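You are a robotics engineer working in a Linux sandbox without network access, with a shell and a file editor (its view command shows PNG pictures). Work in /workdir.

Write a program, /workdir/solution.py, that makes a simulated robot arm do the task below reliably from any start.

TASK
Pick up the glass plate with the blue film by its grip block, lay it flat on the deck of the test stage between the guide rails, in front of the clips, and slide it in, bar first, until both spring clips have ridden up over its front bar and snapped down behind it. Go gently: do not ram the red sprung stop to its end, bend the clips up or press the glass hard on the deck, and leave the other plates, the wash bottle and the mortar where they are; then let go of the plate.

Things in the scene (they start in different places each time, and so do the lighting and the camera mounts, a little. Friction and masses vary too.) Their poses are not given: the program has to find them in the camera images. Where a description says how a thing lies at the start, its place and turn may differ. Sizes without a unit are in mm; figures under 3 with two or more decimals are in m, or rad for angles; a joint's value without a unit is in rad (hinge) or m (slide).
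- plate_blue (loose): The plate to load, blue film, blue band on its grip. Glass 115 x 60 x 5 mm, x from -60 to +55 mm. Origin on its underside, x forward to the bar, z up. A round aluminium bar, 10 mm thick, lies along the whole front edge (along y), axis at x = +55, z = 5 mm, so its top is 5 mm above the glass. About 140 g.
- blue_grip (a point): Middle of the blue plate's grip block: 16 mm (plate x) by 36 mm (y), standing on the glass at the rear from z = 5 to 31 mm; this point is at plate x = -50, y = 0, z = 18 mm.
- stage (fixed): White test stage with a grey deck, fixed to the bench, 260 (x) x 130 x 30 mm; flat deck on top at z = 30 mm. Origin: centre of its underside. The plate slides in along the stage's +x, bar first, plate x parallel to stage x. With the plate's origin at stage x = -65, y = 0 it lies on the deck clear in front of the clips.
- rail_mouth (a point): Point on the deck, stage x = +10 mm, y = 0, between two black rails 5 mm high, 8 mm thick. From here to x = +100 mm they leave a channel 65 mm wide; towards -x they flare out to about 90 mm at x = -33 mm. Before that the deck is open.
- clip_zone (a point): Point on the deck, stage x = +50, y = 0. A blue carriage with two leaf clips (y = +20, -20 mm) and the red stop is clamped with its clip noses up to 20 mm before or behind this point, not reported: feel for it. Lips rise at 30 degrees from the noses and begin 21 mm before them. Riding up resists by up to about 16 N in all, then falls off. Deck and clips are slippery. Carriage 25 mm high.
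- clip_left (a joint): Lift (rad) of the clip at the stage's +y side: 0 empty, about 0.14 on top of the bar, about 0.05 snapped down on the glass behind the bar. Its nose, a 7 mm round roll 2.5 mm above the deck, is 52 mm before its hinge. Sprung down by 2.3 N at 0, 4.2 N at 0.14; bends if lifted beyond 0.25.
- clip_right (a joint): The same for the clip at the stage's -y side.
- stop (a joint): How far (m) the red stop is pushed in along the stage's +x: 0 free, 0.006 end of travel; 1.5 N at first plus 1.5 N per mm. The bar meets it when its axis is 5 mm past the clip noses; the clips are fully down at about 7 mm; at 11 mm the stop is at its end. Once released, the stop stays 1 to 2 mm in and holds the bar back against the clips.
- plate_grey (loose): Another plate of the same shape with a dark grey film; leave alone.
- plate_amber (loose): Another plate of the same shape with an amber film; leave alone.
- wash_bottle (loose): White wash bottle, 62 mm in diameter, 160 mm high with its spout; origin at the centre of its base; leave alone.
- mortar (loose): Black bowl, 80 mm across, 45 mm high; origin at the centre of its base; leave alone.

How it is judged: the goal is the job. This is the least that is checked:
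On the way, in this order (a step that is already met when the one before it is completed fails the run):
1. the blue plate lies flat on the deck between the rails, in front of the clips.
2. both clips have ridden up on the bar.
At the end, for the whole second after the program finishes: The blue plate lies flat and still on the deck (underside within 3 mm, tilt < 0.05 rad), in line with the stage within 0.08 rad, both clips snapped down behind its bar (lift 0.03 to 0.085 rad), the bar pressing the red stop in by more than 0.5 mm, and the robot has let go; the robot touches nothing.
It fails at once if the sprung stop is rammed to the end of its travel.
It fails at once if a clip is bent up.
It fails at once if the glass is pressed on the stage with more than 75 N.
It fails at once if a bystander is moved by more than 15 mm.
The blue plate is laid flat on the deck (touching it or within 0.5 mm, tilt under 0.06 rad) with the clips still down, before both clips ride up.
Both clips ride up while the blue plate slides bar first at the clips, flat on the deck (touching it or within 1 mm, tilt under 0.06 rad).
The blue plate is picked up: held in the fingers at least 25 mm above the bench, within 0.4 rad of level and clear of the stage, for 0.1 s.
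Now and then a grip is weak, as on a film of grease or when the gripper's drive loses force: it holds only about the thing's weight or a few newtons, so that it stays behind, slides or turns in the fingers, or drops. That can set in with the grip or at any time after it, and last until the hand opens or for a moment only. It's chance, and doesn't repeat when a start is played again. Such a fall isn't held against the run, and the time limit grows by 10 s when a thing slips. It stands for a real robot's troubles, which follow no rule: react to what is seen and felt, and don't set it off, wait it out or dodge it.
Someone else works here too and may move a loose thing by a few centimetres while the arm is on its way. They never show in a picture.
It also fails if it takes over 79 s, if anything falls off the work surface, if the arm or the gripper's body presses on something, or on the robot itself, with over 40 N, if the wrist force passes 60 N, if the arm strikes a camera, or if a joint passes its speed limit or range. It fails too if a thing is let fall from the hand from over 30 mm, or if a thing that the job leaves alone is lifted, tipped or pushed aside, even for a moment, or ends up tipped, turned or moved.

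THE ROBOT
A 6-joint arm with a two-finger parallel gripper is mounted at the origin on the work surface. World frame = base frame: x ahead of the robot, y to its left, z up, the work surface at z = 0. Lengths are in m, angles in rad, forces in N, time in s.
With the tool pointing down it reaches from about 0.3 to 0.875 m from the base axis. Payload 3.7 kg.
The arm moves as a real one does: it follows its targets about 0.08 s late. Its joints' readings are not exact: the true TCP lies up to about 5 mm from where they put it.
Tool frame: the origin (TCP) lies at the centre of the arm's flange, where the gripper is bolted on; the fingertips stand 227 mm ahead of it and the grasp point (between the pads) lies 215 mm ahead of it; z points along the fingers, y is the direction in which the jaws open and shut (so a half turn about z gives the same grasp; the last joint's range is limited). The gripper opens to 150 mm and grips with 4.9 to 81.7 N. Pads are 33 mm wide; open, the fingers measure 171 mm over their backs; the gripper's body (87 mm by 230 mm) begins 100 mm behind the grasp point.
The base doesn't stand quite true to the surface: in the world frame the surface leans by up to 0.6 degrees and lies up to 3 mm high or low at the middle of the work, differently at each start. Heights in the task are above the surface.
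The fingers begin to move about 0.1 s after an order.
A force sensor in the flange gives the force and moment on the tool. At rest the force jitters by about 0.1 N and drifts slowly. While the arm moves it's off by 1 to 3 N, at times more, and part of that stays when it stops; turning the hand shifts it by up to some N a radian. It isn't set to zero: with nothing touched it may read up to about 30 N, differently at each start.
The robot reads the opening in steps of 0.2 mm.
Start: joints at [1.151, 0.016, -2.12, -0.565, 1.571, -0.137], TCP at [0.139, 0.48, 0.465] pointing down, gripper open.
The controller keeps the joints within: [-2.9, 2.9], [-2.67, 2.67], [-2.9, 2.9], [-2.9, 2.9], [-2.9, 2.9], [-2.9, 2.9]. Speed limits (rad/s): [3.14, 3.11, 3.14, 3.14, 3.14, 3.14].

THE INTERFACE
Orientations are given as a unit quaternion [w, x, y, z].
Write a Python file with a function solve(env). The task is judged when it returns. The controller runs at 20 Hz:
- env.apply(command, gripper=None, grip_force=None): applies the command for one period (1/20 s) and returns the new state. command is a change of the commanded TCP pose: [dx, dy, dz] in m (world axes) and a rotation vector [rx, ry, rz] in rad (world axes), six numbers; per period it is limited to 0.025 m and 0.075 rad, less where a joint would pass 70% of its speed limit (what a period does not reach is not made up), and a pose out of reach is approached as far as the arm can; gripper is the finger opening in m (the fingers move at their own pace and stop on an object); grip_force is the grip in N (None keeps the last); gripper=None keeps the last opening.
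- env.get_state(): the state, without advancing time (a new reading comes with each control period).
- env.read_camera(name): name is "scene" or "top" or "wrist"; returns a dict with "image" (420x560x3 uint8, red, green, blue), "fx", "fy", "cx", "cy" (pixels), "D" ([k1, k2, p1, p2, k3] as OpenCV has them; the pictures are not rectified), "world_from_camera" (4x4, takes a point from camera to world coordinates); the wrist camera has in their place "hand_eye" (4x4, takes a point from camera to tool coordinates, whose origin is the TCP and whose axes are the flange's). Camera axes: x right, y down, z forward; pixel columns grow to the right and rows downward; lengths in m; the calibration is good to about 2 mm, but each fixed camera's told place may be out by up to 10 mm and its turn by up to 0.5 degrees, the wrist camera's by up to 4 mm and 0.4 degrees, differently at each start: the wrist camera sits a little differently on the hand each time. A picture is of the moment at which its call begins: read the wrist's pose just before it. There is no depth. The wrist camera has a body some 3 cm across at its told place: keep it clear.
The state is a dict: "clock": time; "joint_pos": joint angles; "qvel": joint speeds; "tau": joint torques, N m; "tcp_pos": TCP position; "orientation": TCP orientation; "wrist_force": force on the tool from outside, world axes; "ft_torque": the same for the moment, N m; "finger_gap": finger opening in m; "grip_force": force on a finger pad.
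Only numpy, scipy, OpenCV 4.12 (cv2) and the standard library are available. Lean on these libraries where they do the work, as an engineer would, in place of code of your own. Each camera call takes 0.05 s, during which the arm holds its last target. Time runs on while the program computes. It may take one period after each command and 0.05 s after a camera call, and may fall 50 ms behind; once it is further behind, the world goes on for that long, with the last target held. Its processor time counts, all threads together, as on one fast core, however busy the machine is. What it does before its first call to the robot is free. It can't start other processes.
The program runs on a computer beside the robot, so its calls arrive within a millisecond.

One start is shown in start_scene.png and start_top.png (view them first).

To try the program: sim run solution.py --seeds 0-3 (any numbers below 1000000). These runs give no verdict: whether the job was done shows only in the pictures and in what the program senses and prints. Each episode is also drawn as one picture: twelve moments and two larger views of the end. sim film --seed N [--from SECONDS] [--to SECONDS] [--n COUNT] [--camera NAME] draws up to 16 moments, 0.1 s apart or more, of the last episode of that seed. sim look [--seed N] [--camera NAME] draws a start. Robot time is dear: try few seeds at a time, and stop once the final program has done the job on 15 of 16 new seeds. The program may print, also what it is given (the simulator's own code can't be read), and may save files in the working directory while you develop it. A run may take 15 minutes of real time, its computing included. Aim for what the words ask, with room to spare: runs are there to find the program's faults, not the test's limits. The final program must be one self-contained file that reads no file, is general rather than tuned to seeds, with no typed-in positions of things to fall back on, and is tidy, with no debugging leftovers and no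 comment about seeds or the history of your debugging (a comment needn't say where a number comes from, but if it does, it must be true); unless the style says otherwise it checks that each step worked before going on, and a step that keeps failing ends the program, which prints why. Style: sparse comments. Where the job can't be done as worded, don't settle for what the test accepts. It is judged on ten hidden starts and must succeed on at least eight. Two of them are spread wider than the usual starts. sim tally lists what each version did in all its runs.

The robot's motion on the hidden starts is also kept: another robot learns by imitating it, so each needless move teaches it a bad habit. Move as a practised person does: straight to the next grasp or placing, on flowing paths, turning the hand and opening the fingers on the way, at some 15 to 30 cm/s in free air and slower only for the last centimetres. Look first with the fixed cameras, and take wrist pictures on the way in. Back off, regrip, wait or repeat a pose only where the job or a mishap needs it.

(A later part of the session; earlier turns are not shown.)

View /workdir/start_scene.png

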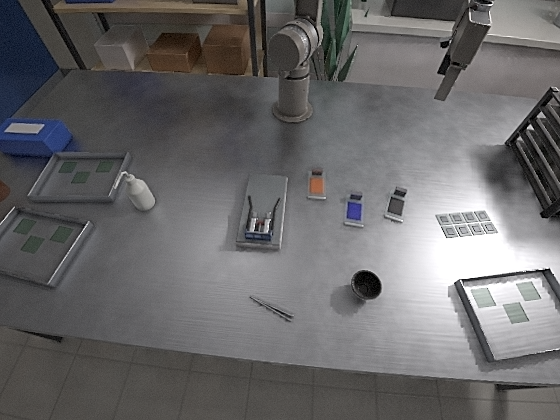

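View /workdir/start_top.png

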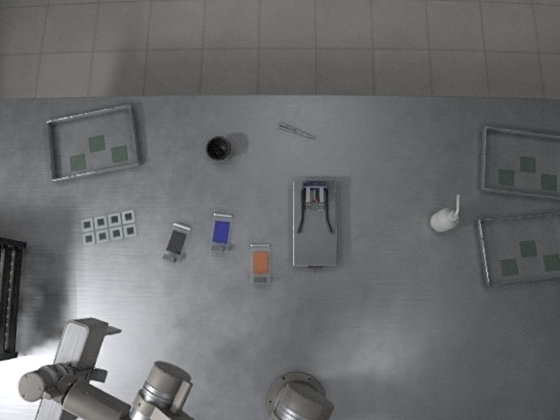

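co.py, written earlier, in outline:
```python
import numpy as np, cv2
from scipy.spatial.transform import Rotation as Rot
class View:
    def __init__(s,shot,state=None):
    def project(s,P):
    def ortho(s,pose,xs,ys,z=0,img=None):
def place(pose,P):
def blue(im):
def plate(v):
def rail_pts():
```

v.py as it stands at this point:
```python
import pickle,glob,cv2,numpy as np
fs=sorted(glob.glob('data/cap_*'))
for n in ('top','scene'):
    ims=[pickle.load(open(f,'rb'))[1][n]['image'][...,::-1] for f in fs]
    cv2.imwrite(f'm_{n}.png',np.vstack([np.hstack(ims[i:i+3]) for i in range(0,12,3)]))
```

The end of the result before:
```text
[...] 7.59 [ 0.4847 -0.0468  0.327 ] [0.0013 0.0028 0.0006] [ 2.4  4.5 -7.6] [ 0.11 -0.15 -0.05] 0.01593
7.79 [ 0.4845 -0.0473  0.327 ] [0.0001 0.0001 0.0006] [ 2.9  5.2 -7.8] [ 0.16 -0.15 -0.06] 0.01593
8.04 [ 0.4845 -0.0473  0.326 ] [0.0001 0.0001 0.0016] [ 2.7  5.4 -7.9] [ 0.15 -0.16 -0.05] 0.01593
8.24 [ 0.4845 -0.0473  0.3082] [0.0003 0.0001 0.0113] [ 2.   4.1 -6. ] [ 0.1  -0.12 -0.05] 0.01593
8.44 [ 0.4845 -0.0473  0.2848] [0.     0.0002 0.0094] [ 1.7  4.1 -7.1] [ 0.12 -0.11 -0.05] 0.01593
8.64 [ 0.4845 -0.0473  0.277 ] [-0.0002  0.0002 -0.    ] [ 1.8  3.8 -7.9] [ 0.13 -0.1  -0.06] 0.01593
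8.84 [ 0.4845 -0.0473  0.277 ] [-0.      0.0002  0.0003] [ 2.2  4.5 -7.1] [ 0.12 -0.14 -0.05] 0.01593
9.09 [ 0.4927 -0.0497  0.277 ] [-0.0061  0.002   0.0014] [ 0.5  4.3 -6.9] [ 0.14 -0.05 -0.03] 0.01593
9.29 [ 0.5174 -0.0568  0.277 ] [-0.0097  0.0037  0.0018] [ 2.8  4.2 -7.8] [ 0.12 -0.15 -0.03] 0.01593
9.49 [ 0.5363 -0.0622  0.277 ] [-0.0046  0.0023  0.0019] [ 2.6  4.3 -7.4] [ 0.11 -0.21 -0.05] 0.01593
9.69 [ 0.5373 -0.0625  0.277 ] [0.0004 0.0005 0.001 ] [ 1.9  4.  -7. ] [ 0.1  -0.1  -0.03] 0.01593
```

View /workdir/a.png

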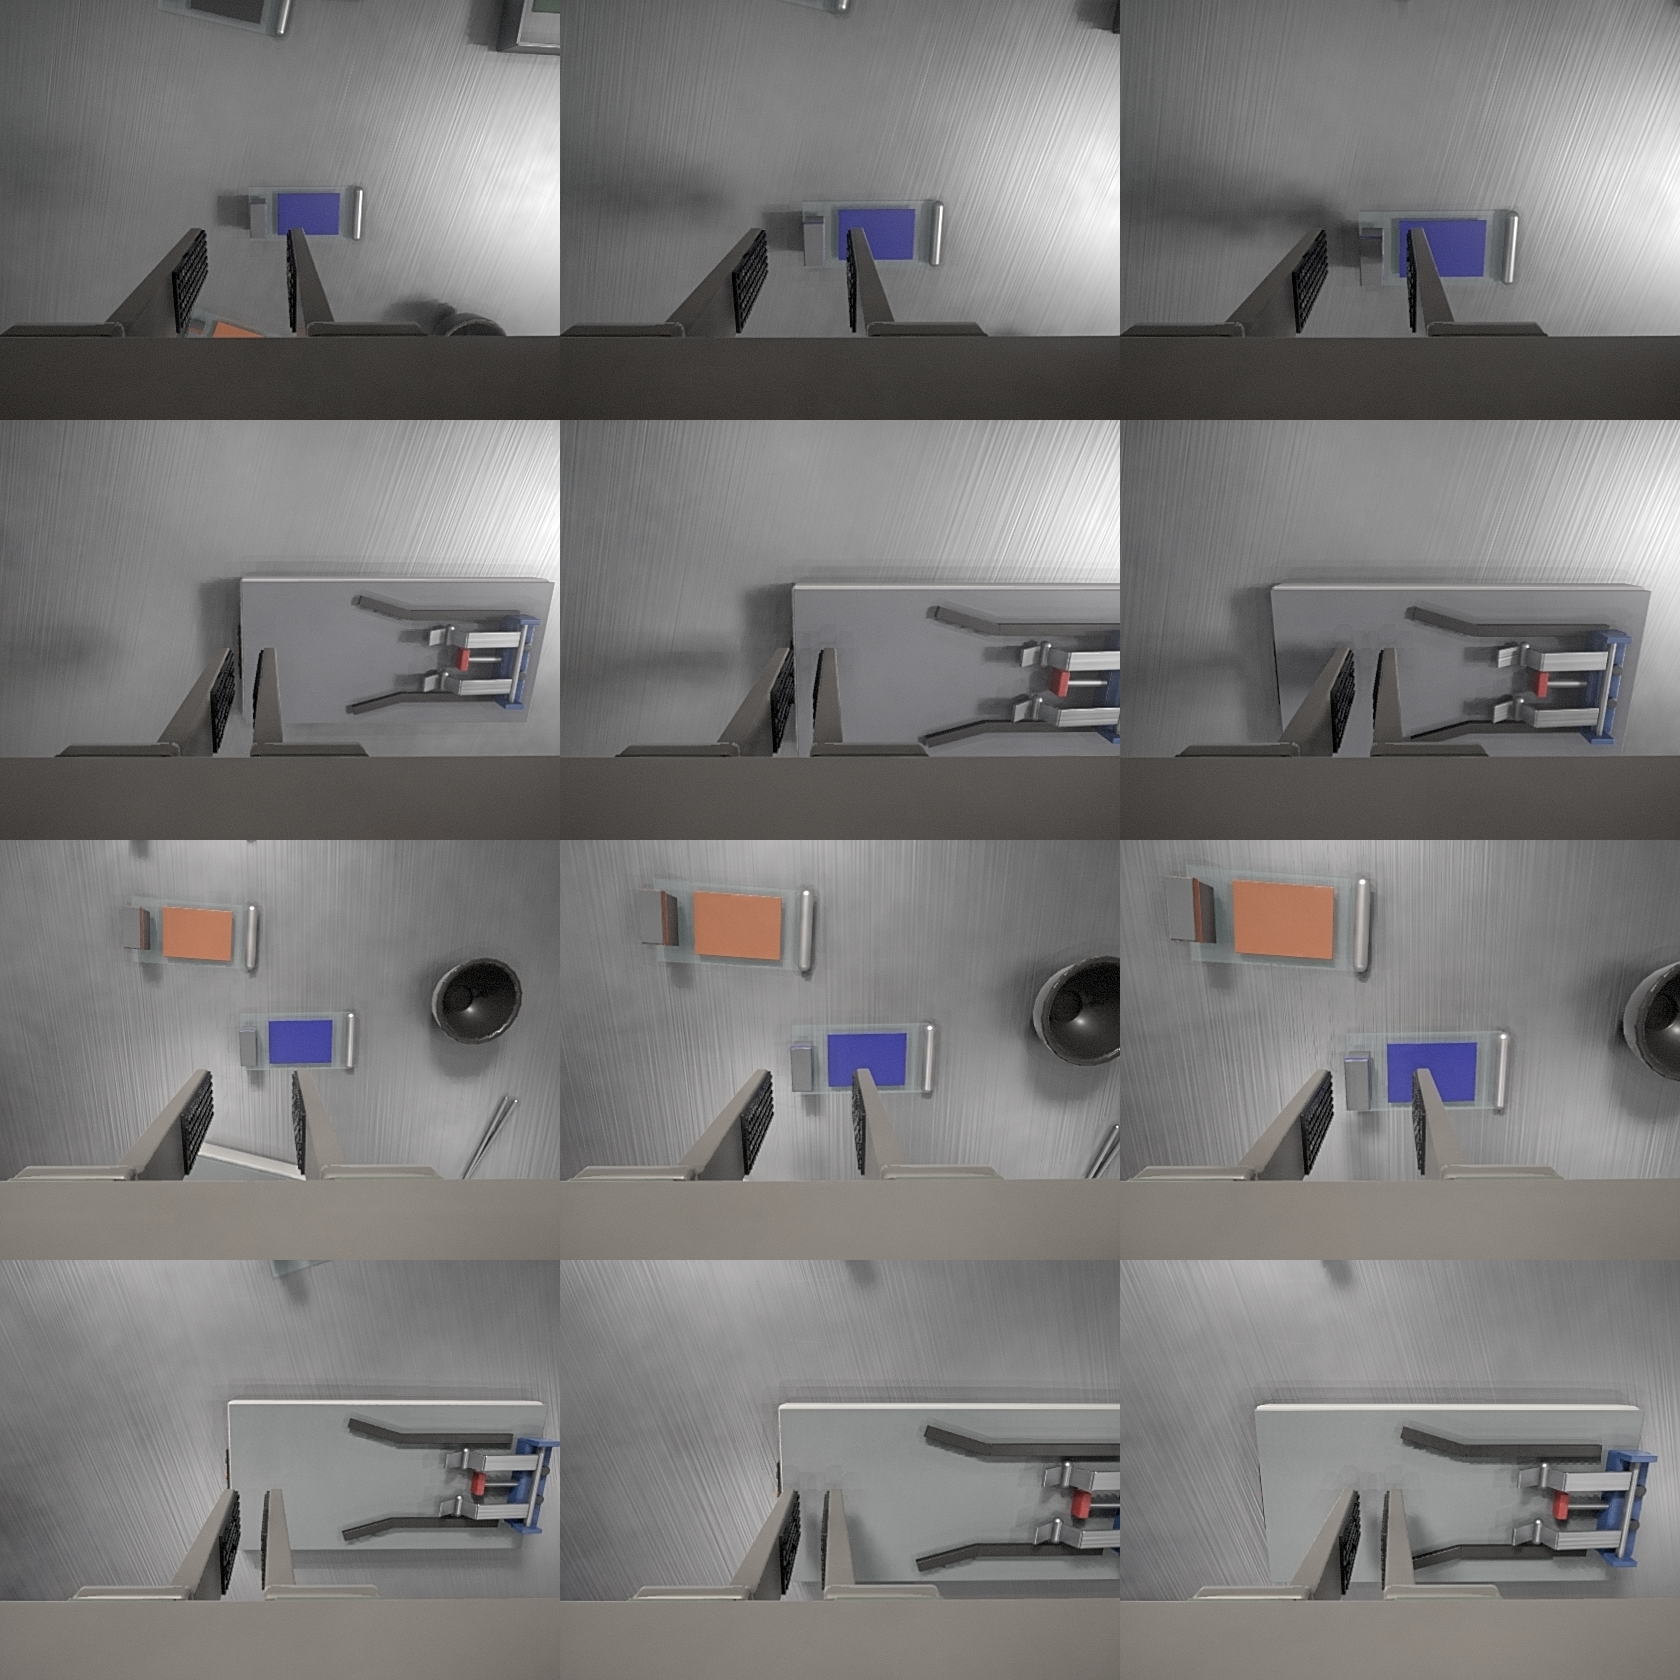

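```bash
cd /workdir; cat > v4.py <<'E'
import pickle,glob,cv2,numpy as np
from co import *
from scipy.optimize import least_squares
np.set_printoptions(precision=4,suppress=True,linewidth=200)
fs=sorted(glob.glob('data/ex_*')); rows=[]
for f in fs:
    P,S,shots,log=pickle.load(open(f,'rb'))
    a=shots[2][1]['image'][190:310,200:420,::-1]; b=shots[6][1]['image'][140:340,260:540,::-1]
    a=cv2.resize(a,None,fx=5,fy=5,interpolation=cv2.INTER_CUBIC)[:,:1100]; b=cv2.resize(b,None,fx=4,fy=4,interpolation=cv2.INTER_CUBIC)[:,:1100]
    rows.append(np.vstack([a,b]))
cv2.imwrite('a.png',np.hstack(rows))
E
python3 v4.py
```

View /workdir/a.png

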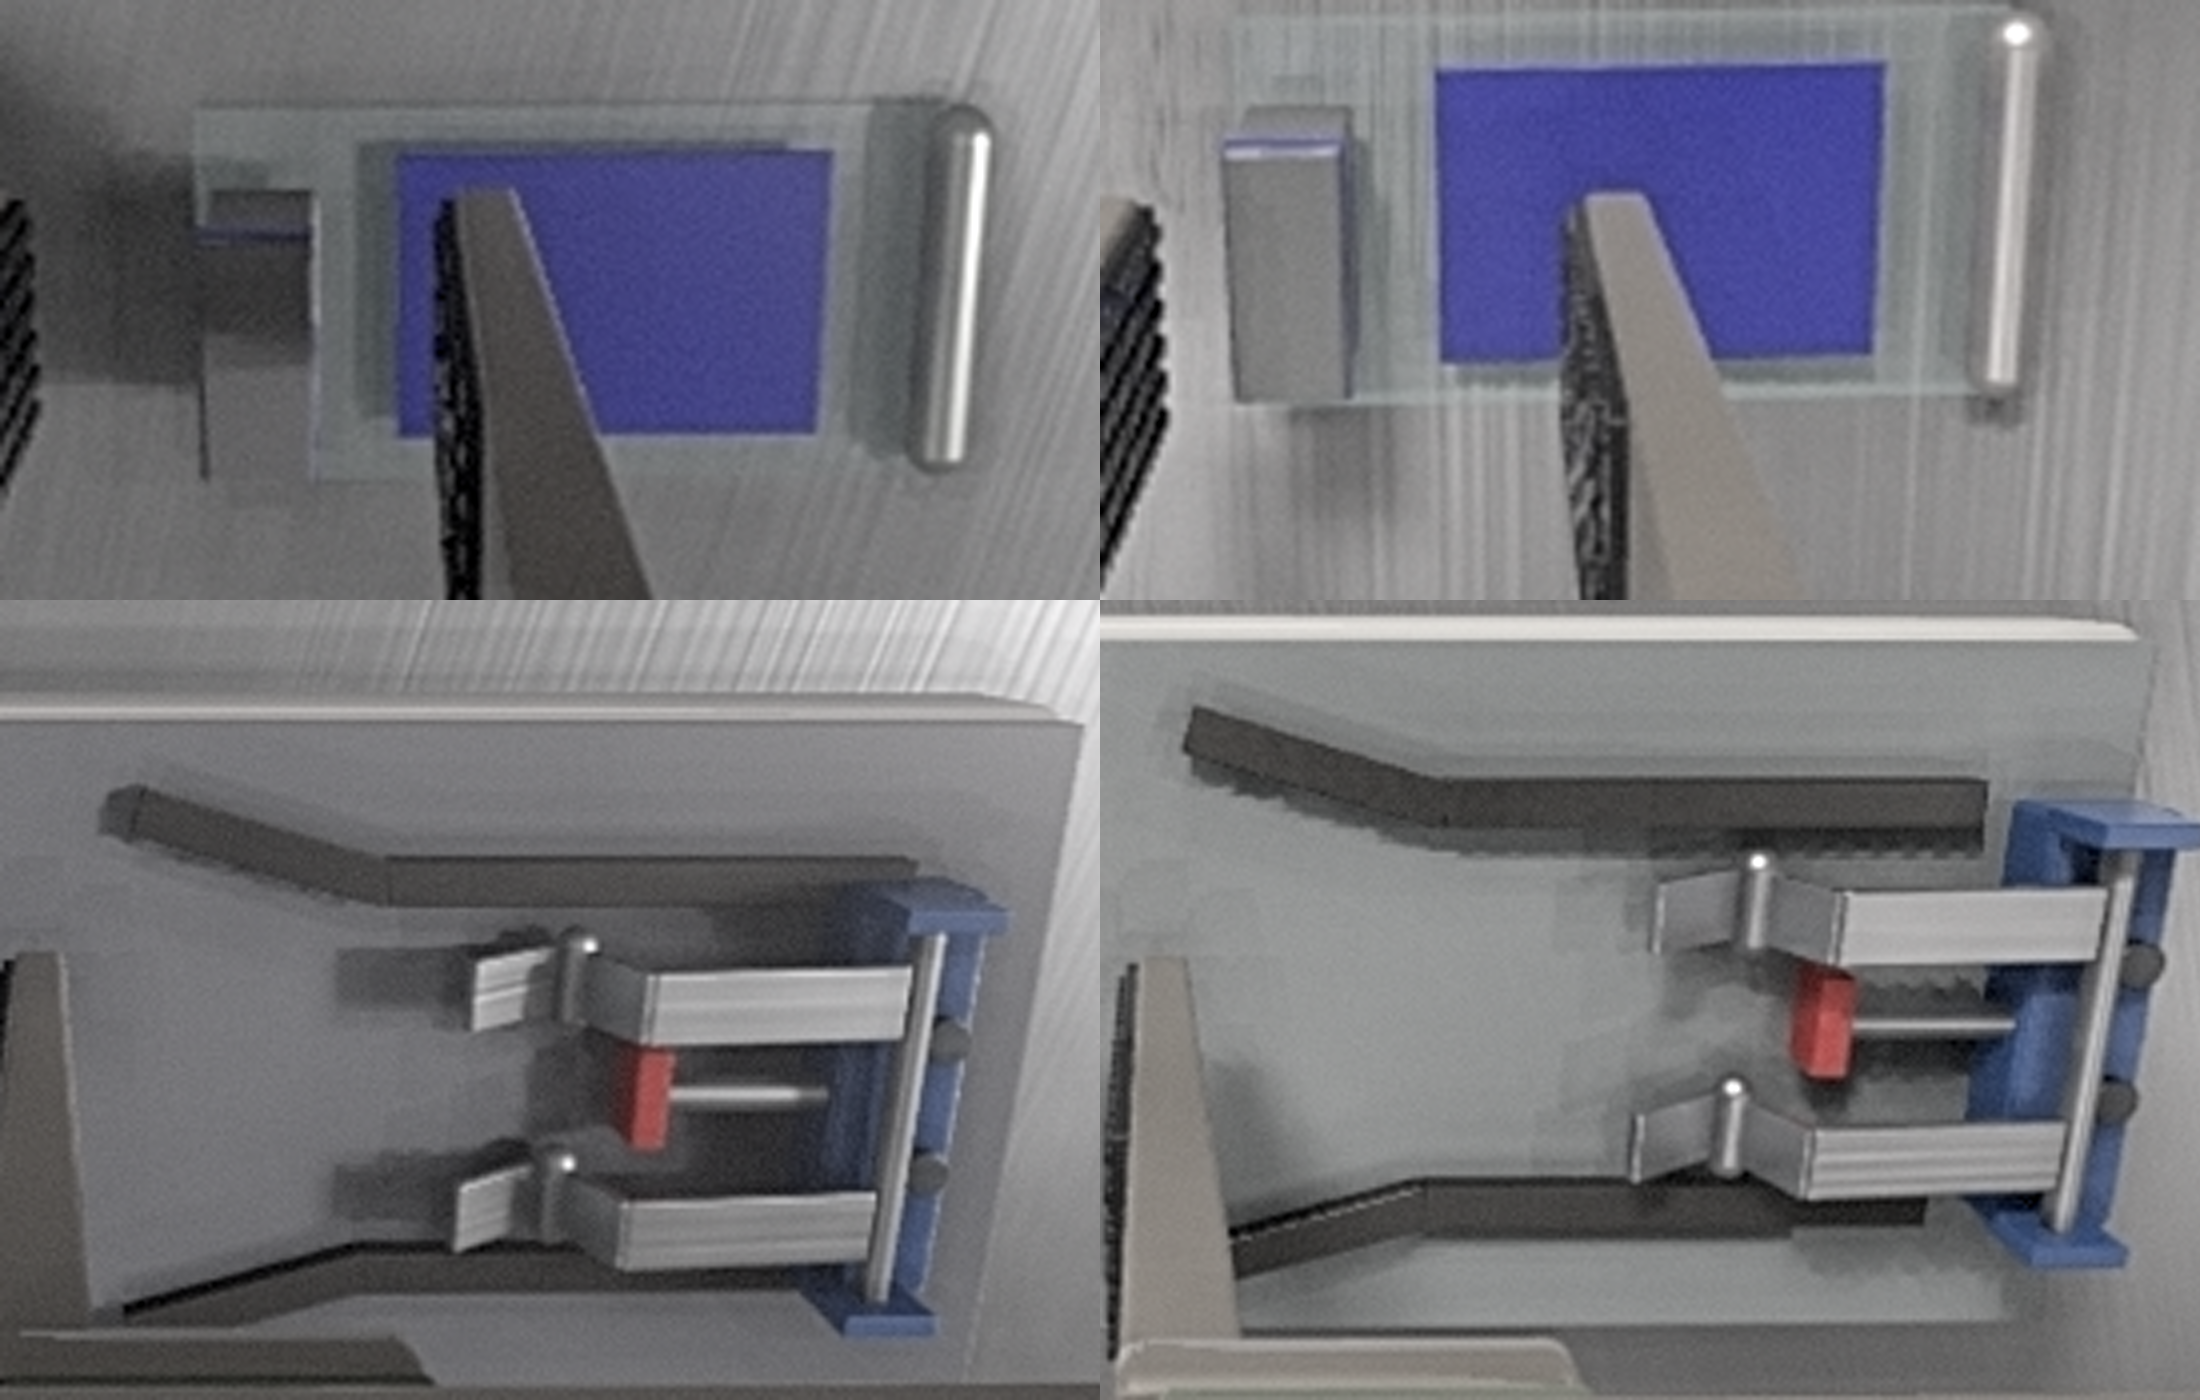

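```bash
cd /workdir; cat > fit.py <<'E'
from co import *
from scipy.optimize import least_squares
from scipy.ndimage import gaussian_filter1d
def edge(a,b,z,step=.002):
    a,b=np.array(a),np.array(b); L=np.linalg.norm(b-a); n=max(int(L/step),2); t=(b-a)/L
    p=a+np.linspace(.002,L-.002,n)[:,None]*t
    return np.c_[p,np.full(n,z),np.tile([t[1],-t[0],0],(n,1))]
def rect(l,w,z):
    c=[(-l/2,-w/2),(l/2,-w/2),(l/2,w/2),(-l/2,w/2)]
    return np.vstack([edge(c[i],c[(i+1)%4],z,1 and .002)[np.linspace(0,17,18).astype(int)*0+np.linspace(0,len(edge(c[i],c[(i+1)%4],z))-1,18).astype(int)] for i in range(4)])
def rails():
    inner=np.array([(-.0332,.0449),(.01,.0325),(.085,.0325)]); outer=np.array([(-.031,.0526),(.0111,.0405),(.085,.0405)])
    E=np.vstack([edge(inner[0],inner[1],.035),edge(inner[1],inner[2],.035),edge(outer[2],outer[1],.035),edge(outer[1],outer[0],.035),edge(outer[0],inner[0],.035,.001)])
    return np.vstack([E,E*[1,-1,1,1,-1,1]])
def find(v,img,pose,E,reach,thr):
    uv=v.project(place(pose,E[:,:3])); T=np.c_[-E[:,4],E[:,3],E[:,5]]
    t=v.project(place(pose,E[:,:3]+1e-3*T))-uv; t/=np.linalg.norm(t,axis=1,keepdims=True); n=np.c_[-t[:,1],t[:,0]]
    s=np.arange(-reach-2,reach+2.01,.5)
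    pr=cv2.remap(img,(uv[:,None]+s[:,None]*n[:,None]).astype('f4'),None,cv2.INTER_LINEAR,borderMode=cv2.BORDER_REPLICATE)
    g=-2*gaussian_filter1d(pr,1.5,order=1,axis=1); k=g[:,4:-4].argmax(1)+4; i=np.arange(len(k))
    a,b,c=g[i,k-1],g[i,k],g[i,k+1]; ok=(b>thr)&(b>=a)&(b>=c)&(uv[:,1]<330)&(uv[:,0]<555)
    off=s[k]+.25*(a-c)/np.minimum(a-2*b+c,-1e-9)
    return ok,uv+off[:,None]*n,n,b
def chroma(im):
    return im[...,2]-.5*(im[...,0]+im[...,1])
if __name__=='__main__':
  import pickle,glob
  np.set_printoptions(precision=4,suppress=True,linewidth=200)
  for f in sorted(glob.glob('data/ex_*')):
    P,S,shots,log=pickle.load(open(f,'rb'))
    V=[View(c,s) for s,c in shots]; obs=[]
    for v in V[:4]:
        pose=P.copy(); E=rect(.066,.046,.0055)
        for reach in(20,8,3,3):
            ok,q,n,b=find(v,chroma(v.image),pose,E,reach,8)
            r=least_squares(lambda p:((v.project(place(p,E[ok,:3]))-q[ok])*n[ok]).sum(1),pose,loss='cauchy',f_scale=reach/6,x_scale=[1,1,1,30]); pose=r.x
        print(pose,ok.sum(),np.median(abs(r.fun)),np.median(b)); obs.append((v,ok,q,n))
    r=least_squares(lambda p:np.concatenate([((v.project(place(p,E[ok,:3]*[p[4]/.066,p[5]/.046,1]))-q[ok])*n[ok]).sum(1) for v,ok,q,n in obs]),np.r_[pose,.066,.046],loss='cauchy',f_scale=.5); print('size',r.x)
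    ims=[]
    for z in(.005,.031): ims.append(V[2].ortho(pose,np.arange(-.08,.08,.0002),np.arange(-.04,.04,.0002),z))
    for v in V[4:]:
        pose=S.copy(); pose[:2]+=r.x[:2]-P[:2]; 
        for reach in(12,8,4,3,2):
            E=rails(); W=place(pose,E[:,:3]); N=place(pose,E[:,:3]+E[:,3:])-W; E[((v.T[:3,3]-W)*N).sum(1)>0,2]=.03
            ok,q,n,b=find(v,-np.log(v.image.mean(2)+10),pose,E,reach,.04)
            rr=least_squares(lambda p:((v.project(place(p,E[ok,:3]))-q[ok])*n[ok]).sum(1),pose,loss='cauchy',f_scale=reach/6,x_scale=[1,1,1,30]); pose=rr.x
        print('stage',pose,S,ok.sum(),len(E),(abs(rr.fun)<.7).sum(),np.median(abs(rr.fun)),np.median(b))
    for z in(.035,.040): ims.append(V[6].ortho(pose,np.arange(-.04,.12,.0002),np.arange(-.06,.06,.0002),z))
    im=np.hstack(ims)[...,::-1].copy(); im[::50,::4]=(0,255,0); im[::4,::50]=(0,255,0)
    cv2.imwrite('a.png' if 'A' not in globals() else 'b.png',im); A=1
E
python3 fit.py
```

View /workdir/b.png

```text
[ 0.567   0.2988 -0.0045  0.2565] 65 0.06642201086080778 10.214973
[ 0.5675  0.2986 -0.0043  0.2574] 66 0.06395824113721486 10.63147
[ 0.5677  0.2986 -0.004   0.2577] 65 0.07887293320619734 10.666505
[ 0.5673  0.2988 -0.0041  0.2539] 65 0.060550473098187785 10.770264
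size [0.5663 0.3003 0.0015 0.2571 0.0646 0.0452]
stage [ 0.5734 -0.1805 -0.0034  0.2818] [ 0.568  -0.166   0.      0.2793] 207 248 191 0.14093893425377763 0.15912652
stage [ 0.5738 -0.1807 -0.0033  0.2834] [ 0.568  -0.166   0.      0.2793] 209 248 183 0.19741251368516521 0.1754342
stage [ 0.5731 -0.1815 -0.0034  0.2837] [ 0.568  -0.166   0.      0.2793] 211 248 188 0.1384180790301941 0.19625248
[ 0.606   0.1316 -0.0005  0.0124] 72 0.06309599212991904 15.300825
[0.6066 0.1314 0.0001 0.0123] 67 0.05893217543100208 14.792599
[0.6069 0.1314 0.0005 0.0126] 66 0.06113959830740652 14.687555
[0.6064 0.1315 0.     0.0112] 67 0.05889067929796621 15.000287
size [0.606  0.1332 0.0066 0.0127 0.0645 0.0449]
stage [ 0.5871 -0.0787 -0.0022 -0.2786] [ 0.595  -0.079   0.     -0.2793] 234 248 210 0.12631753812658858 0.26934528
stage [ 0.5875 -0.0788 -0.0012 -0.2773] [ 0.595  -0.079   0.     -0.2793] 228 248 189 0.1724620188314317 0.26034433
stage [ 0.5868 -0.079  -0.0009 -0.2784] [ 0.595  -0.079   0.     -0.2793] 175 248 152 0.128427582944479 0.2518581
[ WARN:0@0.642] global loadsave.cpp:1063 imwrite_ Unsupported depth image for selected encoder is fallbacked to CV_8U.
```

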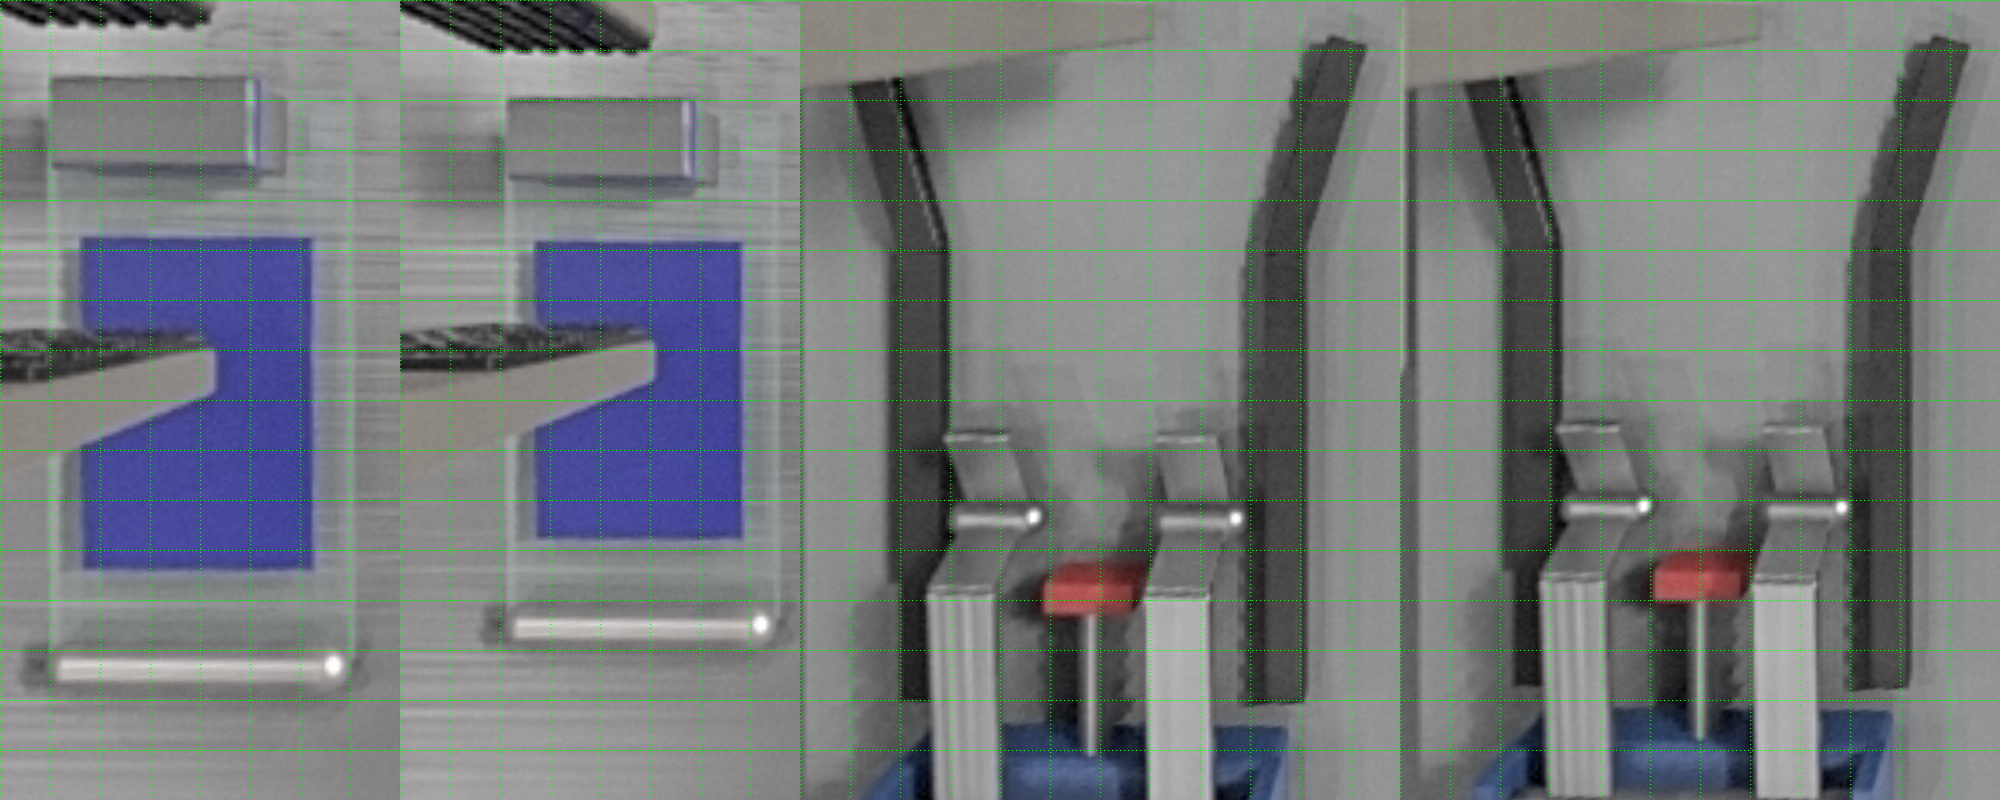

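```bash
cd /workdir; cat > solution.py <<'E'
"""Load the blue plate under the spring clips of the test stage.

The grip block is pinched across its thin side, so the rear pad pushes the plate home.
Poses are 4x4 matrices. The hand frame lies at the grasp point, with x along the jaws'
travel and z up the fingers, so it is parallel to the frame of a held plate.
"""
from collections import deque

import cv2
import numpy as np
from scipy.ndimage import gaussian_filter1d
from scipy.optimize import least_squares
from scipy.spatial.transform import Rotation

cv2.setNumThreads(1)

DT = 0.05
SPEED, TURN_RATE, ACCELERATION = 0.27, 0.85, 0.7
HAND_IN_TOOL = np.array([[0, 1, 0, 0], [1, 0, 0, 0], [0, 0, -1, 0.215], [0, 0, 0, 1.0]])
FREE_ROWS = 328  # the gripper's body hides the wrist picture below this row
OPENING, GRIP_FORCE = 0.046, 60.0

FILM_LENGTH, FILM_WIDTH, FILM_X, FILM_Z = 0.066, 0.046, 0.002, 0.0055
BAR_X, BAR_RADIUS, BLOCK = 0.055, 0.005, 0.016
GRASP = (-0.05, 0.0, 0.023)
DECK, RAIL_TOP, LAY_X, CARRY_HEIGHT = 0.030, 0.035, -0.065, 0.068
PRESS = 4.0
ATTEMPTS = 5


class Mishap(Exception):
    """A step did not work."""


# ---------------------------------------------------------------- geometry

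def frame(x=0.0, y=0.0, z=0.0, roll=0.0, pitch=0.0, yaw=0.0):
    pose = np.eye(4)
    pose[:3, :3] = Rotation.from_euler("xyz", [roll, pitch, yaw]).as_matrix()
    pose[:3, 3] = x, y, z
    return pose


def coords(pose):
    return np.r_[pose[:3, 3], Rotation.from_matrix(pose[:3, :3]).as_euler("xyz")]


def place(pose, points):
    return np.asarray(points) @ pose[:3, :3].T + pose[:3, 3]


def relative(base, pose):
    return np.linalg.solve(base, pose)


def tool_pose(state):
    pose = frame(*state["tcp_pos"])
    pose[:3, :3] = Rotation.from_quat(state["orientation"], scalar_first=True).as_matrix()
    return pose


def outline(corners, z, step):
    """Rows of (point, outward normal) along a counter-clockwise polyline."""
    rows = []
    for a, b in zip(np.array(corners[:-1]), np.array(corners[1:])):
        length = np.linalg.norm(b - a)
        along = (b - a) / length
        for s in np.linspace(0.002, length - 0.002, max(int(length / step), 3)):
            rows.append([*(a + s * along), z, along[1], -along[0], 0.0])
    return np.array(rows)


FILM_EDGES = outline(
    [(FILM_X + i * FILM_LENGTH / 2, j * FILM_WIDTH / 2)
     for i, j in ((-1, -1), (1, -1), (1, 1), (-1, 1), (-1, -1))], FILM_Z, 0.0015)
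LEFT_RAIL = outline(
    [(0.085, 0.0405), (0.0111, 0.0405), (-0.031, 0.0526), (-0.0332, 0.0449),
     (0.010, 0.0325), (0.085, 0.0325)], RAIL_TOP, 0.002)
RAIL_EDGES = np.vstack([LEFT_RAIL, LEFT_RAIL * [1, -1, 1, 1, -1, 1]])


# ---------------------------------------------------------------- vision

class View:
    """One picture and the geometry of its camera."""

    def __init__(self, env, name):
        tool = tool_pose(env.get_state())
        shot = env.read_camera(name)
        self.hand = tool @ HAND_IN_TOOL
        self.camera = tool @ shot["hand_eye"] if name == "wrist" else shot["world_from_camera"]
        self.image = shot["image"].astype(np.float32)
        self.rows = FREE_ROWS if name == "wrist" else len(self.image) - 4
        self.focal = np.array([shot["fx"], shot["fy"]])
        self.centre = np.array([shot["cx"], shot["cy"]])
        self.radial = np.asarray(shot["D"])[[4, 1, 0]]

    def project(self, pose, points):
        p = place(relative(self.camera, pose), points)
        uv = p[..., :2] / p[..., 2:]
        r2 = uv[..., :1] ** 2 + uv[..., 1:] ** 2
        return uv * (1 + r2 * np.polyval(self.radial, r2)) * self.focal + self.centre

    def shows(self, pixels):
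        return np.all((pixels > 4) & (pixels < [self.image.shape[1] - 4, self.rows]), axis=-1)

    def flatten(self, pose, xs, ys, z):
        """The picture resampled on a plane of `pose`, indexed [x, y]."""
        x, y = np.meshgrid(xs, ys, indexing="ij")
        return sample(self.image, self.project(pose, np.dstack([x, y, np.full_like(x, z)])))


def sample(image, pixels):
    return cv2.remap(image, pixels.astype(np.float32), None, cv2.INTER_LINEAR,
                     borderMode=cv2.BORDER_REPLICATE)


def span(half, step):
    return np.arange(-round(half / step), round(half / step) + 1) * step


def brightness(image):
    return np.log(cv2.cvtColor(image, cv2.COLOR_RGB2GRAY) + 10)


def film_colour(image):
    r, g, b = cv2.split(image)
    return (b - np.maximum(r, g) - np.abs(g - r)) / (b + 20)


def stop_colour(image):
    r, g, b = cv2.split(image)
    return (r - np.maximum(g, b) - np.abs(g - b)) / (r + 20)


def fit_edges(view, feature, pose, edges, reaches, contrast, free):
    """Fit the `free` coordinates of a pose to where `feature` falls off across model edges.

    Returns the pose and which of the edge points were confirmed.
    """
    points = edges[:, :3]
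    tangents = np.cross([0, 0, 1], edges[:, 3:])
    axes = np.eye(6)[free] * 1e-4
    for reach in reaches:
        pixels = view.project(pose, points)
        normals = (view.project(pose, points + 1e-3 * tangents) - pixels)[:, ::-1] * [-1, 1]
        normals /= np.linalg.norm(normals, axis=1, keepdims=True)
        steps = span(reach + 2, 0.5)
        profiles = sample(feature, pixels[:, None] + steps[:, None] * normals[:, None])
        fall = -2 * gaussian_filter1d(profiles, 1.5, order=1, axis=1)
        peak = fall[:, 4:-4].argmax(1) + 4
        a, b, c = (fall[np.arange(len(peak)), peak + i] for i in (-1, 0, 1))
        found = (b > contrast) & (b >= a) & (b >= c) & view.shows(pixels)
        if found.sum() < 20:
            return pose, np.zeros_like(found)
        offset = steps[peak] + 0.25 * (a - c) / np.minimum(a - 2 * b + c, -1e-9)
        jacobian = np.column_stack(
            [((view.project(pose @ frame(*axis), points) - pixels) * normals).sum(1)
             for axis in axes])
        slope, seen = jacobian[found], offset[found]
        change = least_squares(lambda q: slope @ q - seen, np.zeros(len(axes)), lambda q: slope.copy(),
                               loss="cauchy", f_scale=reach / 6, x_scale=1 / np.abs(jacobian).max(0),
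                               max_nfev=12).x
        pose = pose @ frame(*(change @ axes))
    return pose, found & (np.abs(jacobian @ change - offset) < 0.7)


def fit_plate(view, guess, reaches=(10, 5, 2, 2)):
    """The blue plate's full pose from the edges of its film, or None."""
    r, g, b = cv2.split(view.image)
    pose, good = fit_edges(view, b - (r + g) / 2, guess, FILM_EDGES, reaches, 4.0, list(range(6)))
    sides = [good[FILM_EDGES[:, 3:5] @ n > 0.9].mean() for n in ((1, 0), (-1, 0), (0, 1), (0, -1))]
    return pose if good.mean() > 0.6 and min(sides) > 0.15 else None


def spot_plate(view, around, half_x, half_y, step):
    """Rough pose of the blue plate in the plane of `around`, up to a half turn, or None."""
    xs, ys = span(half_x, step), span(half_y, step)
    colour = film_colour(view.flatten(around, xs, ys, FILM_Z))
    mask = (colour > 0.18).astype(np.uint8)
    _, labels = cv2.connectedComponents(cv2.dilate(mask, np.ones((5, 5))))
    labels *= mask
    best, best_score = None, 0.0
    area = np.bincount(labels.ravel()) * step ** 2 / (FILM_LENGTH * FILM_WIDTH)
    for label in np.flatnonzero((area > 0.35) & (area < 1.9)):
        i, j = np.nonzero(labels == label)
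        (x, y), (length, width), angle = cv2.minAreaRect(np.c_[xs[i], ys[j]].astype(np.float32))
        if length < width:
            length, width, angle = width, length, angle + 90
        score = colour[i, j].mean() - 4 * np.hypot(length - FILM_LENGTH, width - FILM_WIDTH)
        if score > best_score and width > 0.6 * FILM_WIDTH:
            yaw = np.radians((angle + 90) % 180 - 90)
            best, best_score = around @ frame(x, y, yaw=yaw) @ frame(-FILM_X), score
    return best


def half_turned(plate):
    return plate @ frame(2 * FILM_X, yaw=np.pi)


def bar_first(view, plate):
    """Of the two poses that the film allows, the one with the bar's glint at its front."""
    def glint(pose):
        strip = brightness(view.flatten(pose, BAR_X + span(0.012, 0.001), span(0.026, 0.002), 0.008))
        parts = np.array([part.mean(1) for part in np.array_split(strip, 5, axis=1)])
        return (2 * parts[:, 6:-6] - parts[:, :-12] - parts[:, 12:]).min(0).max()
    return max(plate, half_turned(plate), key=glint)


def spot_stage(view, around, half_x, half_y, step, turns):
    """Rough pose of the stage from a match of its dark rails, and the score of the match."""
    margin = round(0.09 / step)
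    xs, ys = span(half_x + 0.09, step), span(half_y + 0.09, step)
    light = brightness(view.flatten(around, xs, ys, RAIL_TOP - 0.001))
    size = round(0.011 / step) * 2 + 1
    dark = np.minimum(cv2.morphologyEx(light, cv2.MORPH_BLACKHAT, np.ones((size, size))), 0.5)
    x = np.arange(-0.031, 0.07, 0.002)
    y = 0.0365 + np.maximum(0.01 - x, 0) * 0.0124 / 0.043
    lines = ((np.c_[x, y], 1.0), (np.c_[x, y + 0.01], -0.5), (np.c_[x - 0.075, 0 * y + 0.015], -0.5))
    matches = []
    for turn in turns:
        template = np.zeros((2 * margin + 1,) * 2, np.float32)
        for line, weight in lines:
            points = np.vstack([line, line * [1, -1]]) @ frame(yaw=turn)[:2, :2].T
            cells = np.clip(np.rint(points / step).astype(int) + margin, 0, 2 * margin)
            np.add.at(template, tuple(cells.T), weight / len(points))
        _, score, _, (j, i) = cv2.minMaxLoc(cv2.matchTemplate(dark, template, cv2.TM_CCORR))
        matches.append((score, xs[i + margin], ys[j + margin], turn))
    score, x, y, turn = max(matches)
    return around @ frame(x, y, yaw=turn), score


def fit_stage(view, guess, reaches=(6, 3, 2)):
    """The stage's pose from the outline of its rails, or None."""
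    edges = RAIL_EDGES.copy()
    camera = relative(guess, view.camera)[:3, 3]
    edges[((camera - edges[:, :3]) * edges[:, 3:]).sum(1) > 0, 2] = DECK
    pose, good = fit_edges(view, -brightness(view.image), guess, edges, reaches, 0.04, [0, 1, 2, 5])
    left, flare = edges[:, 1] > 0, edges[:, 0] < 0.01
    enough = min(good[left].mean(), good[~left].mean(), good[flare].mean()) > 0.25
    return pose if enough and good.mean() > 0.45 else None


def stop_face(view, stage):
    """Stage x of the red stop's front face, or None."""
    xs = 0.063 + span(0.04, 0.0004)
    red = stop_colour(view.flatten(stage, xs, span(0.004, 0.001), DECK + 0.010)).mean(1)
    if red.max() < 0.2:
        return None
    return xs[red > red.max() / 2].max() - 0.006


def survey(env):
    """Rough poses of the blue plate and the stage from the fixed cameras."""
    bench = frame(0.55)
    plate = stage = None
    for name in ("top", "scene"):
        view = View(env, name)
        if plate is None:
            plate = spot_plate(view, bench, 0.34, 0.64, 0.002)
            plate = plate if plate is None else bar_first(view, plate)
        if stage is None:
            xs, ys = span(0.34, 0.003), span(0.64, 0.003)
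            colours = view.flatten(bench, xs, ys, DECK + 0.01)
            r, _, b = cv2.split(colours)
            carriage = cv2.dilate(cv2.blur((b - r) / (b + 20), (5, 5)), np.ones((35, 35)))
            red = cv2.morphologyEx(cv2.blur(stop_colour(colours), (3, 3)), cv2.MORPH_TOPHAT,
                                   np.ones((9, 9))) * (carriage > 0.1)
            for _ in range(3):
                _, _, _, (j, i) = cv2.minMaxLoc(red)
                cv2.circle(red, (j, i), 15, 0, -1)
                pose, score = spot_stage(view, bench @ frame(xs[i], ys[j]), 0.1, 0.1, 0.003,
                                         span(np.pi, 0.07))
                if score > 0.3 and stop_face(view, pose) is not None:
                    stage, _ = spot_stage(view, pose, 0.006, 0.006, 0.0015, span(0.06, 0.015))
                    break
        if plate is not None and stage is not None:
            return plate, stage
    raise Mishap(f"the fixed cameras do not show the {'blue plate' if plate is None else 'stage'}")


# ---------------------------------------------------------------- motion

class Arm:
    """Moves the hand along a sum of overlapping smooth strokes in (x, y, z, roll, pitch, yaw)."""

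    def __init__(self, env):
        self.env = env
        self.state = env.get_state()
        self.target = coords(self.hand)
        self.goal = self.target.copy()
        self.velocity = np.zeros(6)
        self.strokes = []
        self.time = self.owed = 0.0
        self.opening = OPENING
        self.forces = deque([self.state["wrist_force"]], maxlen=8)
        self.bias = self.forces[0]

    @property
    def hand(self):
        return tool_pose(self.state) @ HAND_IN_TOOL

    @property
    def force(self):
        return self.state["wrist_force"] - self.bias

    @property
    def time_left(self):
        return max([start + duration - self.time for _, start, duration, _ in self.strokes], default=0.0)

    def tare(self):
        self.bias = np.median(self.forces, axis=0)

    def stroke(self, goal, axes=slice(None), speed=SPEED, delay=0.0, at_least=0.25):
        """Add a stroke that takes the given axes to `goal`; returns its duration."""
        change = np.zeros(6)
        change[axes] = (goal - self.goal)[axes]
        change[5] = (change[5] + np.pi) % (2 * np.pi) - np.pi
        distance = np.linalg.norm(change[:3])
        cruise = max(distance / speed, np.linalg.norm(change[3:]) / TURN_RATE,
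                     np.sqrt(distance / ACCELERATION), at_least / 2)
        ramp = min(cruise, max(1.4 * distance / cruise / ACCELERATION, 0.25))
        self.strokes.append((change, self.time + delay, cruise + ramp, ramp))
        self.goal += change
        return cruise + ramp

    def halt(self, braking=0.0):
        self.strokes = []
        self.goal = self.target + self.velocity * braking / 2
        if braking:
            self.strokes.append((self.velocity * braking, self.time - braking, 2 * braking, braking))

    def tick(self, lead=0.0):
        def ramped(t, ramp):
            u = np.clip(t / ramp, 0, 1)
            return ramp * (u ** 3 - u ** 4 / 2) + max(t - ramp, 0)

        period, self.owed = DT + lead + self.owed, 0.0
        self.time += period
        self.strokes = [s for s in self.strokes if s[1] + s[2] > self.time]
        target = self.goal.copy()
        for change, start, duration, ramp in self.strokes:
            t, cruise = self.time - start, duration - ramp
            target -= change * (1 - (ramped(t, ramp) - ramped(t - cruise, ramp)) / cruise)
        step = target - self.target
        step /= max(1, np.linalg.norm(step[:3]) / 0.022, np.linalg.norm(step[3:]) / 0.07)
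        old, new = (frame(*q) @ np.linalg.inv(HAND_IN_TOOL) for q in (self.target, self.target + step))
        turn = Rotation.from_matrix(new[:3, :3] @ old[:3, :3].T).as_rotvec()
        self.state = self.env.apply(np.r_[new[:3, 3] - old[:3, 3], turn], self.opening, GRIP_FORCE)
        self.target = self.target + step
        self.velocity = step / period
        self.forces.append(self.state["wrist_force"])

    def look(self):
        """A wrist picture in passing: the steps before and after make up for its period."""
        self.tick(lead=DT / 2)
        self.owed = DT / 2
        return View(self.env, "wrist")

    def finish(self):
        while self.strokes:
            self.tick()


# ---------------------------------------------------------------- the job

SIDEWAYS, UPWARD = [0, 1, 3, 4, 5], [2]


def raised(pose, height):
    return coords(pose) + [0, 0, height, 0, 0, 0]


class Loader:
    def __init__(self, env):
        self.plate, self.stage = survey(env)
        self.arm = Arm(env)
        self.in_hand = None
        self.face = None

    def track_plate(self, view):
        """Update the pose of the loose plate from a wrist picture; False if it is not seen."""
        rough = spot_plate(view, self.plate, 0.13, 0.13, 0.002)
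        pose = None if rough is None else fit_plate(view, rough)
        if pose is not None:
            self.plate = pose
        return pose is not None

    def reach(self):
        """Bring the open fingers down around the grip block, watching the plate on the way."""
        arm, gate = self.arm, 0.04
        arm.opening = OPENING
        goal = raised(self.plate @ frame(*GRASP), gate)
        across = arm.stroke(goal, SIDEWAYS, speed=0.25)
        down = arm.stroke(goal, UPWARD, speed=0.15, delay=max(across - 1.05, 0))
        misses = 0
        while True:
            arm.tick()
            if arm.time_left > 1.3:
                continue
            arm.tick()
            if not self.track_plate(arm.look()):
                misses += not arm.strokes
                if misses > 2:
                    raise Mishap("the wrist camera does not show the blue plate")
                continue
            goal = raised(self.plate @ frame(*GRASP), gate)
            arm.stroke(goal, at_least=0.3)
            error = goal - arm.target
            if np.linalg.norm(error[:2]) < 0.006 and abs(error[5]) < 0.05 and error[2] > -0.035:
                break
        arm.tare()
        arm.stroke(coords(self.plate @ frame(*GRASP)), speed=0.09)
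        while arm.strokes:
            arm.tick()
            if np.linalg.norm(arm.force) > 12:
                raise Mishap("the fingers met something on the way down")

    def grip(self):
        arm = self.arm
        arm.opening = 0.0
        for _ in range(20):
            arm.tick()
            if arm.state["grip_force"] > 0.7 * GRIP_FORCE:
                break
        view = arm.look()
        pose = fit_plate(view, self.plate)
        if pose is None or abs(arm.state["finger_gap"] - BLOCK) > 0.002:
            raise Mishap("the fingers did not close on the grip block")
        self.in_hand = relative(view.hand, pose)
        print('grip', coords(self.plate), coords(pose), coords(self.in_hand))

    def watch(self, view):
        pose = fit_plate(view, view.hand @ self.in_hand, (6, 3, 2))
        if pose is None:
            raise Mishap("the plate left the fingers")
        print(' hand', round(self.arm.state['clock'], 2), coords(relative(view.hand, pose)))
        self.in_hand = relative(view.hand, pose)

    def laying(self, height):
        return raised(self.stage @ frame(LAY_X, 0, DECK) @ np.linalg.inv(self.in_hand), height)

    def carry(self):
        arm = self.arm
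        self.stage = frame(*self.stage[:2, 3], self.plate[2, 3], 0, 0, coords(self.stage)[5])
        goal = self.laying(CARRY_HEIGHT - DECK)
        goal[3:5] = 0
        up = arm.stroke(goal, UPWARD)
        arm.stroke(goal, SIDEWAYS, delay=0.6 * up)
        fixes = 0
        while True:
            arm.tick()
            arm.tick()
            view = arm.look()
            self.watch(view)
            if np.linalg.norm((arm.goal - coords(view.hand))[:2]) > 0.05:
                continue
            guess = self.stage if fixes else spot_stage(view, self.stage, 0.03, 0.03, 0.002, [0])[0]
            stage = fit_stage(view, guess)
            if stage is None:
                print('no stage')
                if not arm.strokes:
                    raise Mishap("the wrist camera does not show the rails")
                continue
            self.stage, fixes = stage, fixes + 1
            self.face = stop_face(view, stage)
            print(' stage', coords(stage), self.face)
            goal = self.laying(0.004)
            goal[3:5] = 0
            arm.stroke(goal, SIDEWAYS, at_least=0.3)
            arm.stroke(goal, UPWARD, speed=0.08)
            if fixes == 3:
                break
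        arm.finish()
        arm.tick()
        arm.tare()
        for _ in range(30):
            arm.goal[2] -= 0.0005
            arm.tick()
            if arm.force[2] > 3:
                break
        view = arm.look()
        self.watch(view)
        print('laid', coords(relative(self.stage, view.hand @ self.in_hand)), stop_face(view, self.stage))

    def slide(self):
        arm = self.arm
        for i in range(300):
            depth = relative(self.stage, arm.hand @ self.in_hand)[0, 3] + BAR_X + BAR_RADIUS - self.face
            cmd = relative(self.stage, frame(*arm.target) @ self.in_hand)[0, 3] + BAR_X + BAR_RADIUS - self.face
            f = arm.force @ self.stage[:3, :3]
            print(f'{depth*1e3:.1f} {cmd*1e3:.1f}', f.round(1), arm.state['ft_torque'].round(2), round(arm.target[2]*1e3, 1), arm.state['finger_gap'])
            if depth > 0.0035 or f[0] < -25:
                break
            v = 0.05 if cmd < -0.028 else 0.01
            arm.goal[:3] += self.stage[:3, :3] @ [v * DT, 0, np.clip((f[2] - PRESS) * 2e-5, -2e-4, 2e-4)]
            arm.tick()
        for i in range(3):
            view = arm.look()
            self.watch(view)
            print('in', coords(relative(self.stage, view.hand @ self.in_hand)), stop_face(view, self.stage), self.face, arm.force)
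        arm.opening = OPENING
        for i in range(6):
            arm.tick()
        arm.stroke(arm.goal + [0, 0, 0.06, 0, 0, 0])
        arm.finish()
        view = arm.look()
        self.plate = self.stage @ frame(self.face - 0.058, 0, DECK)
        print(self.track_plate(view), coords(relative(self.stage, self.plate)), stop_face(view, self.stage))


def solve(env):
    np.set_printoptions(precision=4, suppress=True, linewidth=160)
    job = Loader(env)
    job.reach()
    job.grip()
    job.carry()
    job.slide()
E
cat > rec.txt <<'E'

_solve=solve
class Rec:
    def __init__(s,env): s.env=env; s.log=[]; s.shots=[]
    def get_state(s): return s.env.get_state()
    def apply(s,c,g=None,f=None):
        st=s.env.apply(c,g,f); s.log.append((np.array(c),g,st)); return st
    def read_camera(s,n):
        st=s.env.get_state(); r=s.env.read_camera(n); s.shots.append((n,st,r)); return r
def solve(env):
    import pickle,time,traceback
    r=Rec(env)
    try: _solve(r)
    except Exception: print(traceback.format_exc())
    fn=f'data/run_{time.time_ns()}.pkl'; print(fn); pickle.dump((r.log,r.shots),open(fn,'wb'))
E
cat > t1.py <<'E'
from solution import *
import pickle,glob,time
np.set_printoptions(precision=4,suppress=True,linewidth=200)
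class F:
    def __init__(s,st,d): s.st,s.d=st,d
    def get_state(s): return s.st
    def read_camera(s,n): return s.d[n]
if __name__=='__main__':
  for f in sorted(glob.glob('data/cap_*')):
    st,d=pickle.load(open(f,'rb'))
    for dd in (d,{'top':d['scene'],'scene':d['scene']}):
      t=time.time()
      try: p,s=survey(F(st,dd)); print(coords(p)[[0,1,5]],coords(s)[[0,1,5]],round(time.time()-t,2))
      except Mishap as e: print(e)
  for f in sorted(glob.glob('data/ex_*')):
    P,S,shots,log=pickle.load(open(f,'rb'))
    V=[View(F(s,{'wrist':c}),'wrist') for s,c in shots]
    for v in V[:4]:
        t=time.time(); r=spot_plate(v,frame(*P[:3],yaw=P[3]),.13,.13,.002); p=fit_plate(v,r); print(coords(p),coords(bar_first(v,p))[5],time.time()-t)
    for v in V[4:]:
        t=time.time(); r,sc=spot_stage(v,frame(*S[:3],yaw=S[3]),.03,.03,.002,[0]); p=fit_stage(v,r); print(sc,coords(p),stop_face(v,p),time.time()-t)
E
python3 t1.py
```

```text
the fixed cameras do not show the stage
the fixed cameras do not show the stage
[0.5446 0.295  0.2985] [ 0.601 -0.099 -0.25 ] 0.13
[0.5382 0.2991 0.3217] [ 0.601 -0.099 -0.25 ] 0.06
[0.5364 0.3587 0.1107] [ 0.601 -0.081 -0.25 ] 0.13
[0.522  0.3623 0.1107] [ 0.601 -0.081 -0.25 ] 0.06
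[0.562 0.135 0.   ] [ 0.586  -0.1335  0.045 ] 0.14
[0.5647 0.1433 0.0588] [ 0.586  -0.1335  0.045 ] 0.06
[0.5624 0.3143 0.245 ] [ 0.5696 -0.1654  0.265 ] 0.06
[0.5766 0.2972 0.245 ] [ 0.5873 -0.1788  0.265 ] 0.06
[ 0.5624  0.3267 -0.1419] [ 0.6278  0.0045 -0.14  ] 0.17
[ 0.5604  0.326  -0.1244] [ 0.6278  0.0045 -0.14  ] 0.07
[ 0.5335  0.4277 -0.0713] [ 0.601 -0.048 -0.07 ] 0.12
the fixed cameras do not show the blue plate
[ 0.6055  0.0552 -0.2915] [ 0.6145 -0.1262 -0.155 ] 0.06
[ 0.5981  0.0617 -0.2915] [ 0.6011 -0.1194 -0.21  ] 0.06
the fixed cameras do not show the stage
the fixed cameras do not show the stage
the fixed cameras do not show the stage
the fixed cameras do not show the stage
[0.5698 0.2118 0.1974] [ 0.5982 -0.1961  0.125 ] 0.12
[0.5548 0.2129 0.1882] [ 0.5982 -0.1961  0.125 ] 0.07
the fixed cameras do not show the stage
the fixed cameras do not show the stage
[ 0.565   0.2983 -0.0041  0.0051  0.008   0.2557] 0.2556919280636675 0.01252436637878418
[ 0.5655  0.2981 -0.004  -0.0054  0.0144  0.2542] 0.25419941795033185 0.009043693542480469
[ 0.5656  0.2983 -0.0033  0.0002  0.0187  0.2532] 0.25316733651553425 0.008853673934936523
[ 0.5652  0.2983 -0.0035 -0.0085  0.021   0.2501] 0.2501137624892711 0.008327960968017578
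0.3935353755950928 [ 0.5734 -0.1805 -0.0034  0.      0.      0.282 ] 0.054200000000000005 0.00797891616821289
0.3913925290107727 [ 0.5737 -0.1807 -0.0032  0.      0.      0.2833] 0.054200000000000005 0.008123159408569336
0.32320863008499146 [ 0.573  -0.1815 -0.0034  0.      0.      0.2834] 0.0546 0.008454322814941406
[0.6039 0.1318 0.0001 0.0111 0.0134 0.0106] 0.010583710996560079 0.008682489395141602
[0.6045 0.1316 0.0006 0.0104 0.0097 0.0114] 0.011418288416878171 0.008662700653076172
[0.6048 0.1316 0.0011 0.0101 0.0133 0.0106] 0.010586429853511475 0.008049488067626953
[0.6043 0.1316 0.0005 0.0075 0.0142 0.009 ] 0.008984259305311625 0.008191823959350586
0.4801623523235321 [ 0.5872 -0.0788 -0.0023  0.      0.     -0.2784] 0.07419999999999999 0.008043527603149414
0.4670703709125519 [ 0.5875 -0.0788 -0.0012  0.      0.     -0.2771] 0.07419999999999999 0.008081436157226562
0.4290246069431305 [ 0.5868 -0.079  -0.0009  0.      0.     -0.2783] 0.07419999999999999 0.008976459503173828
```

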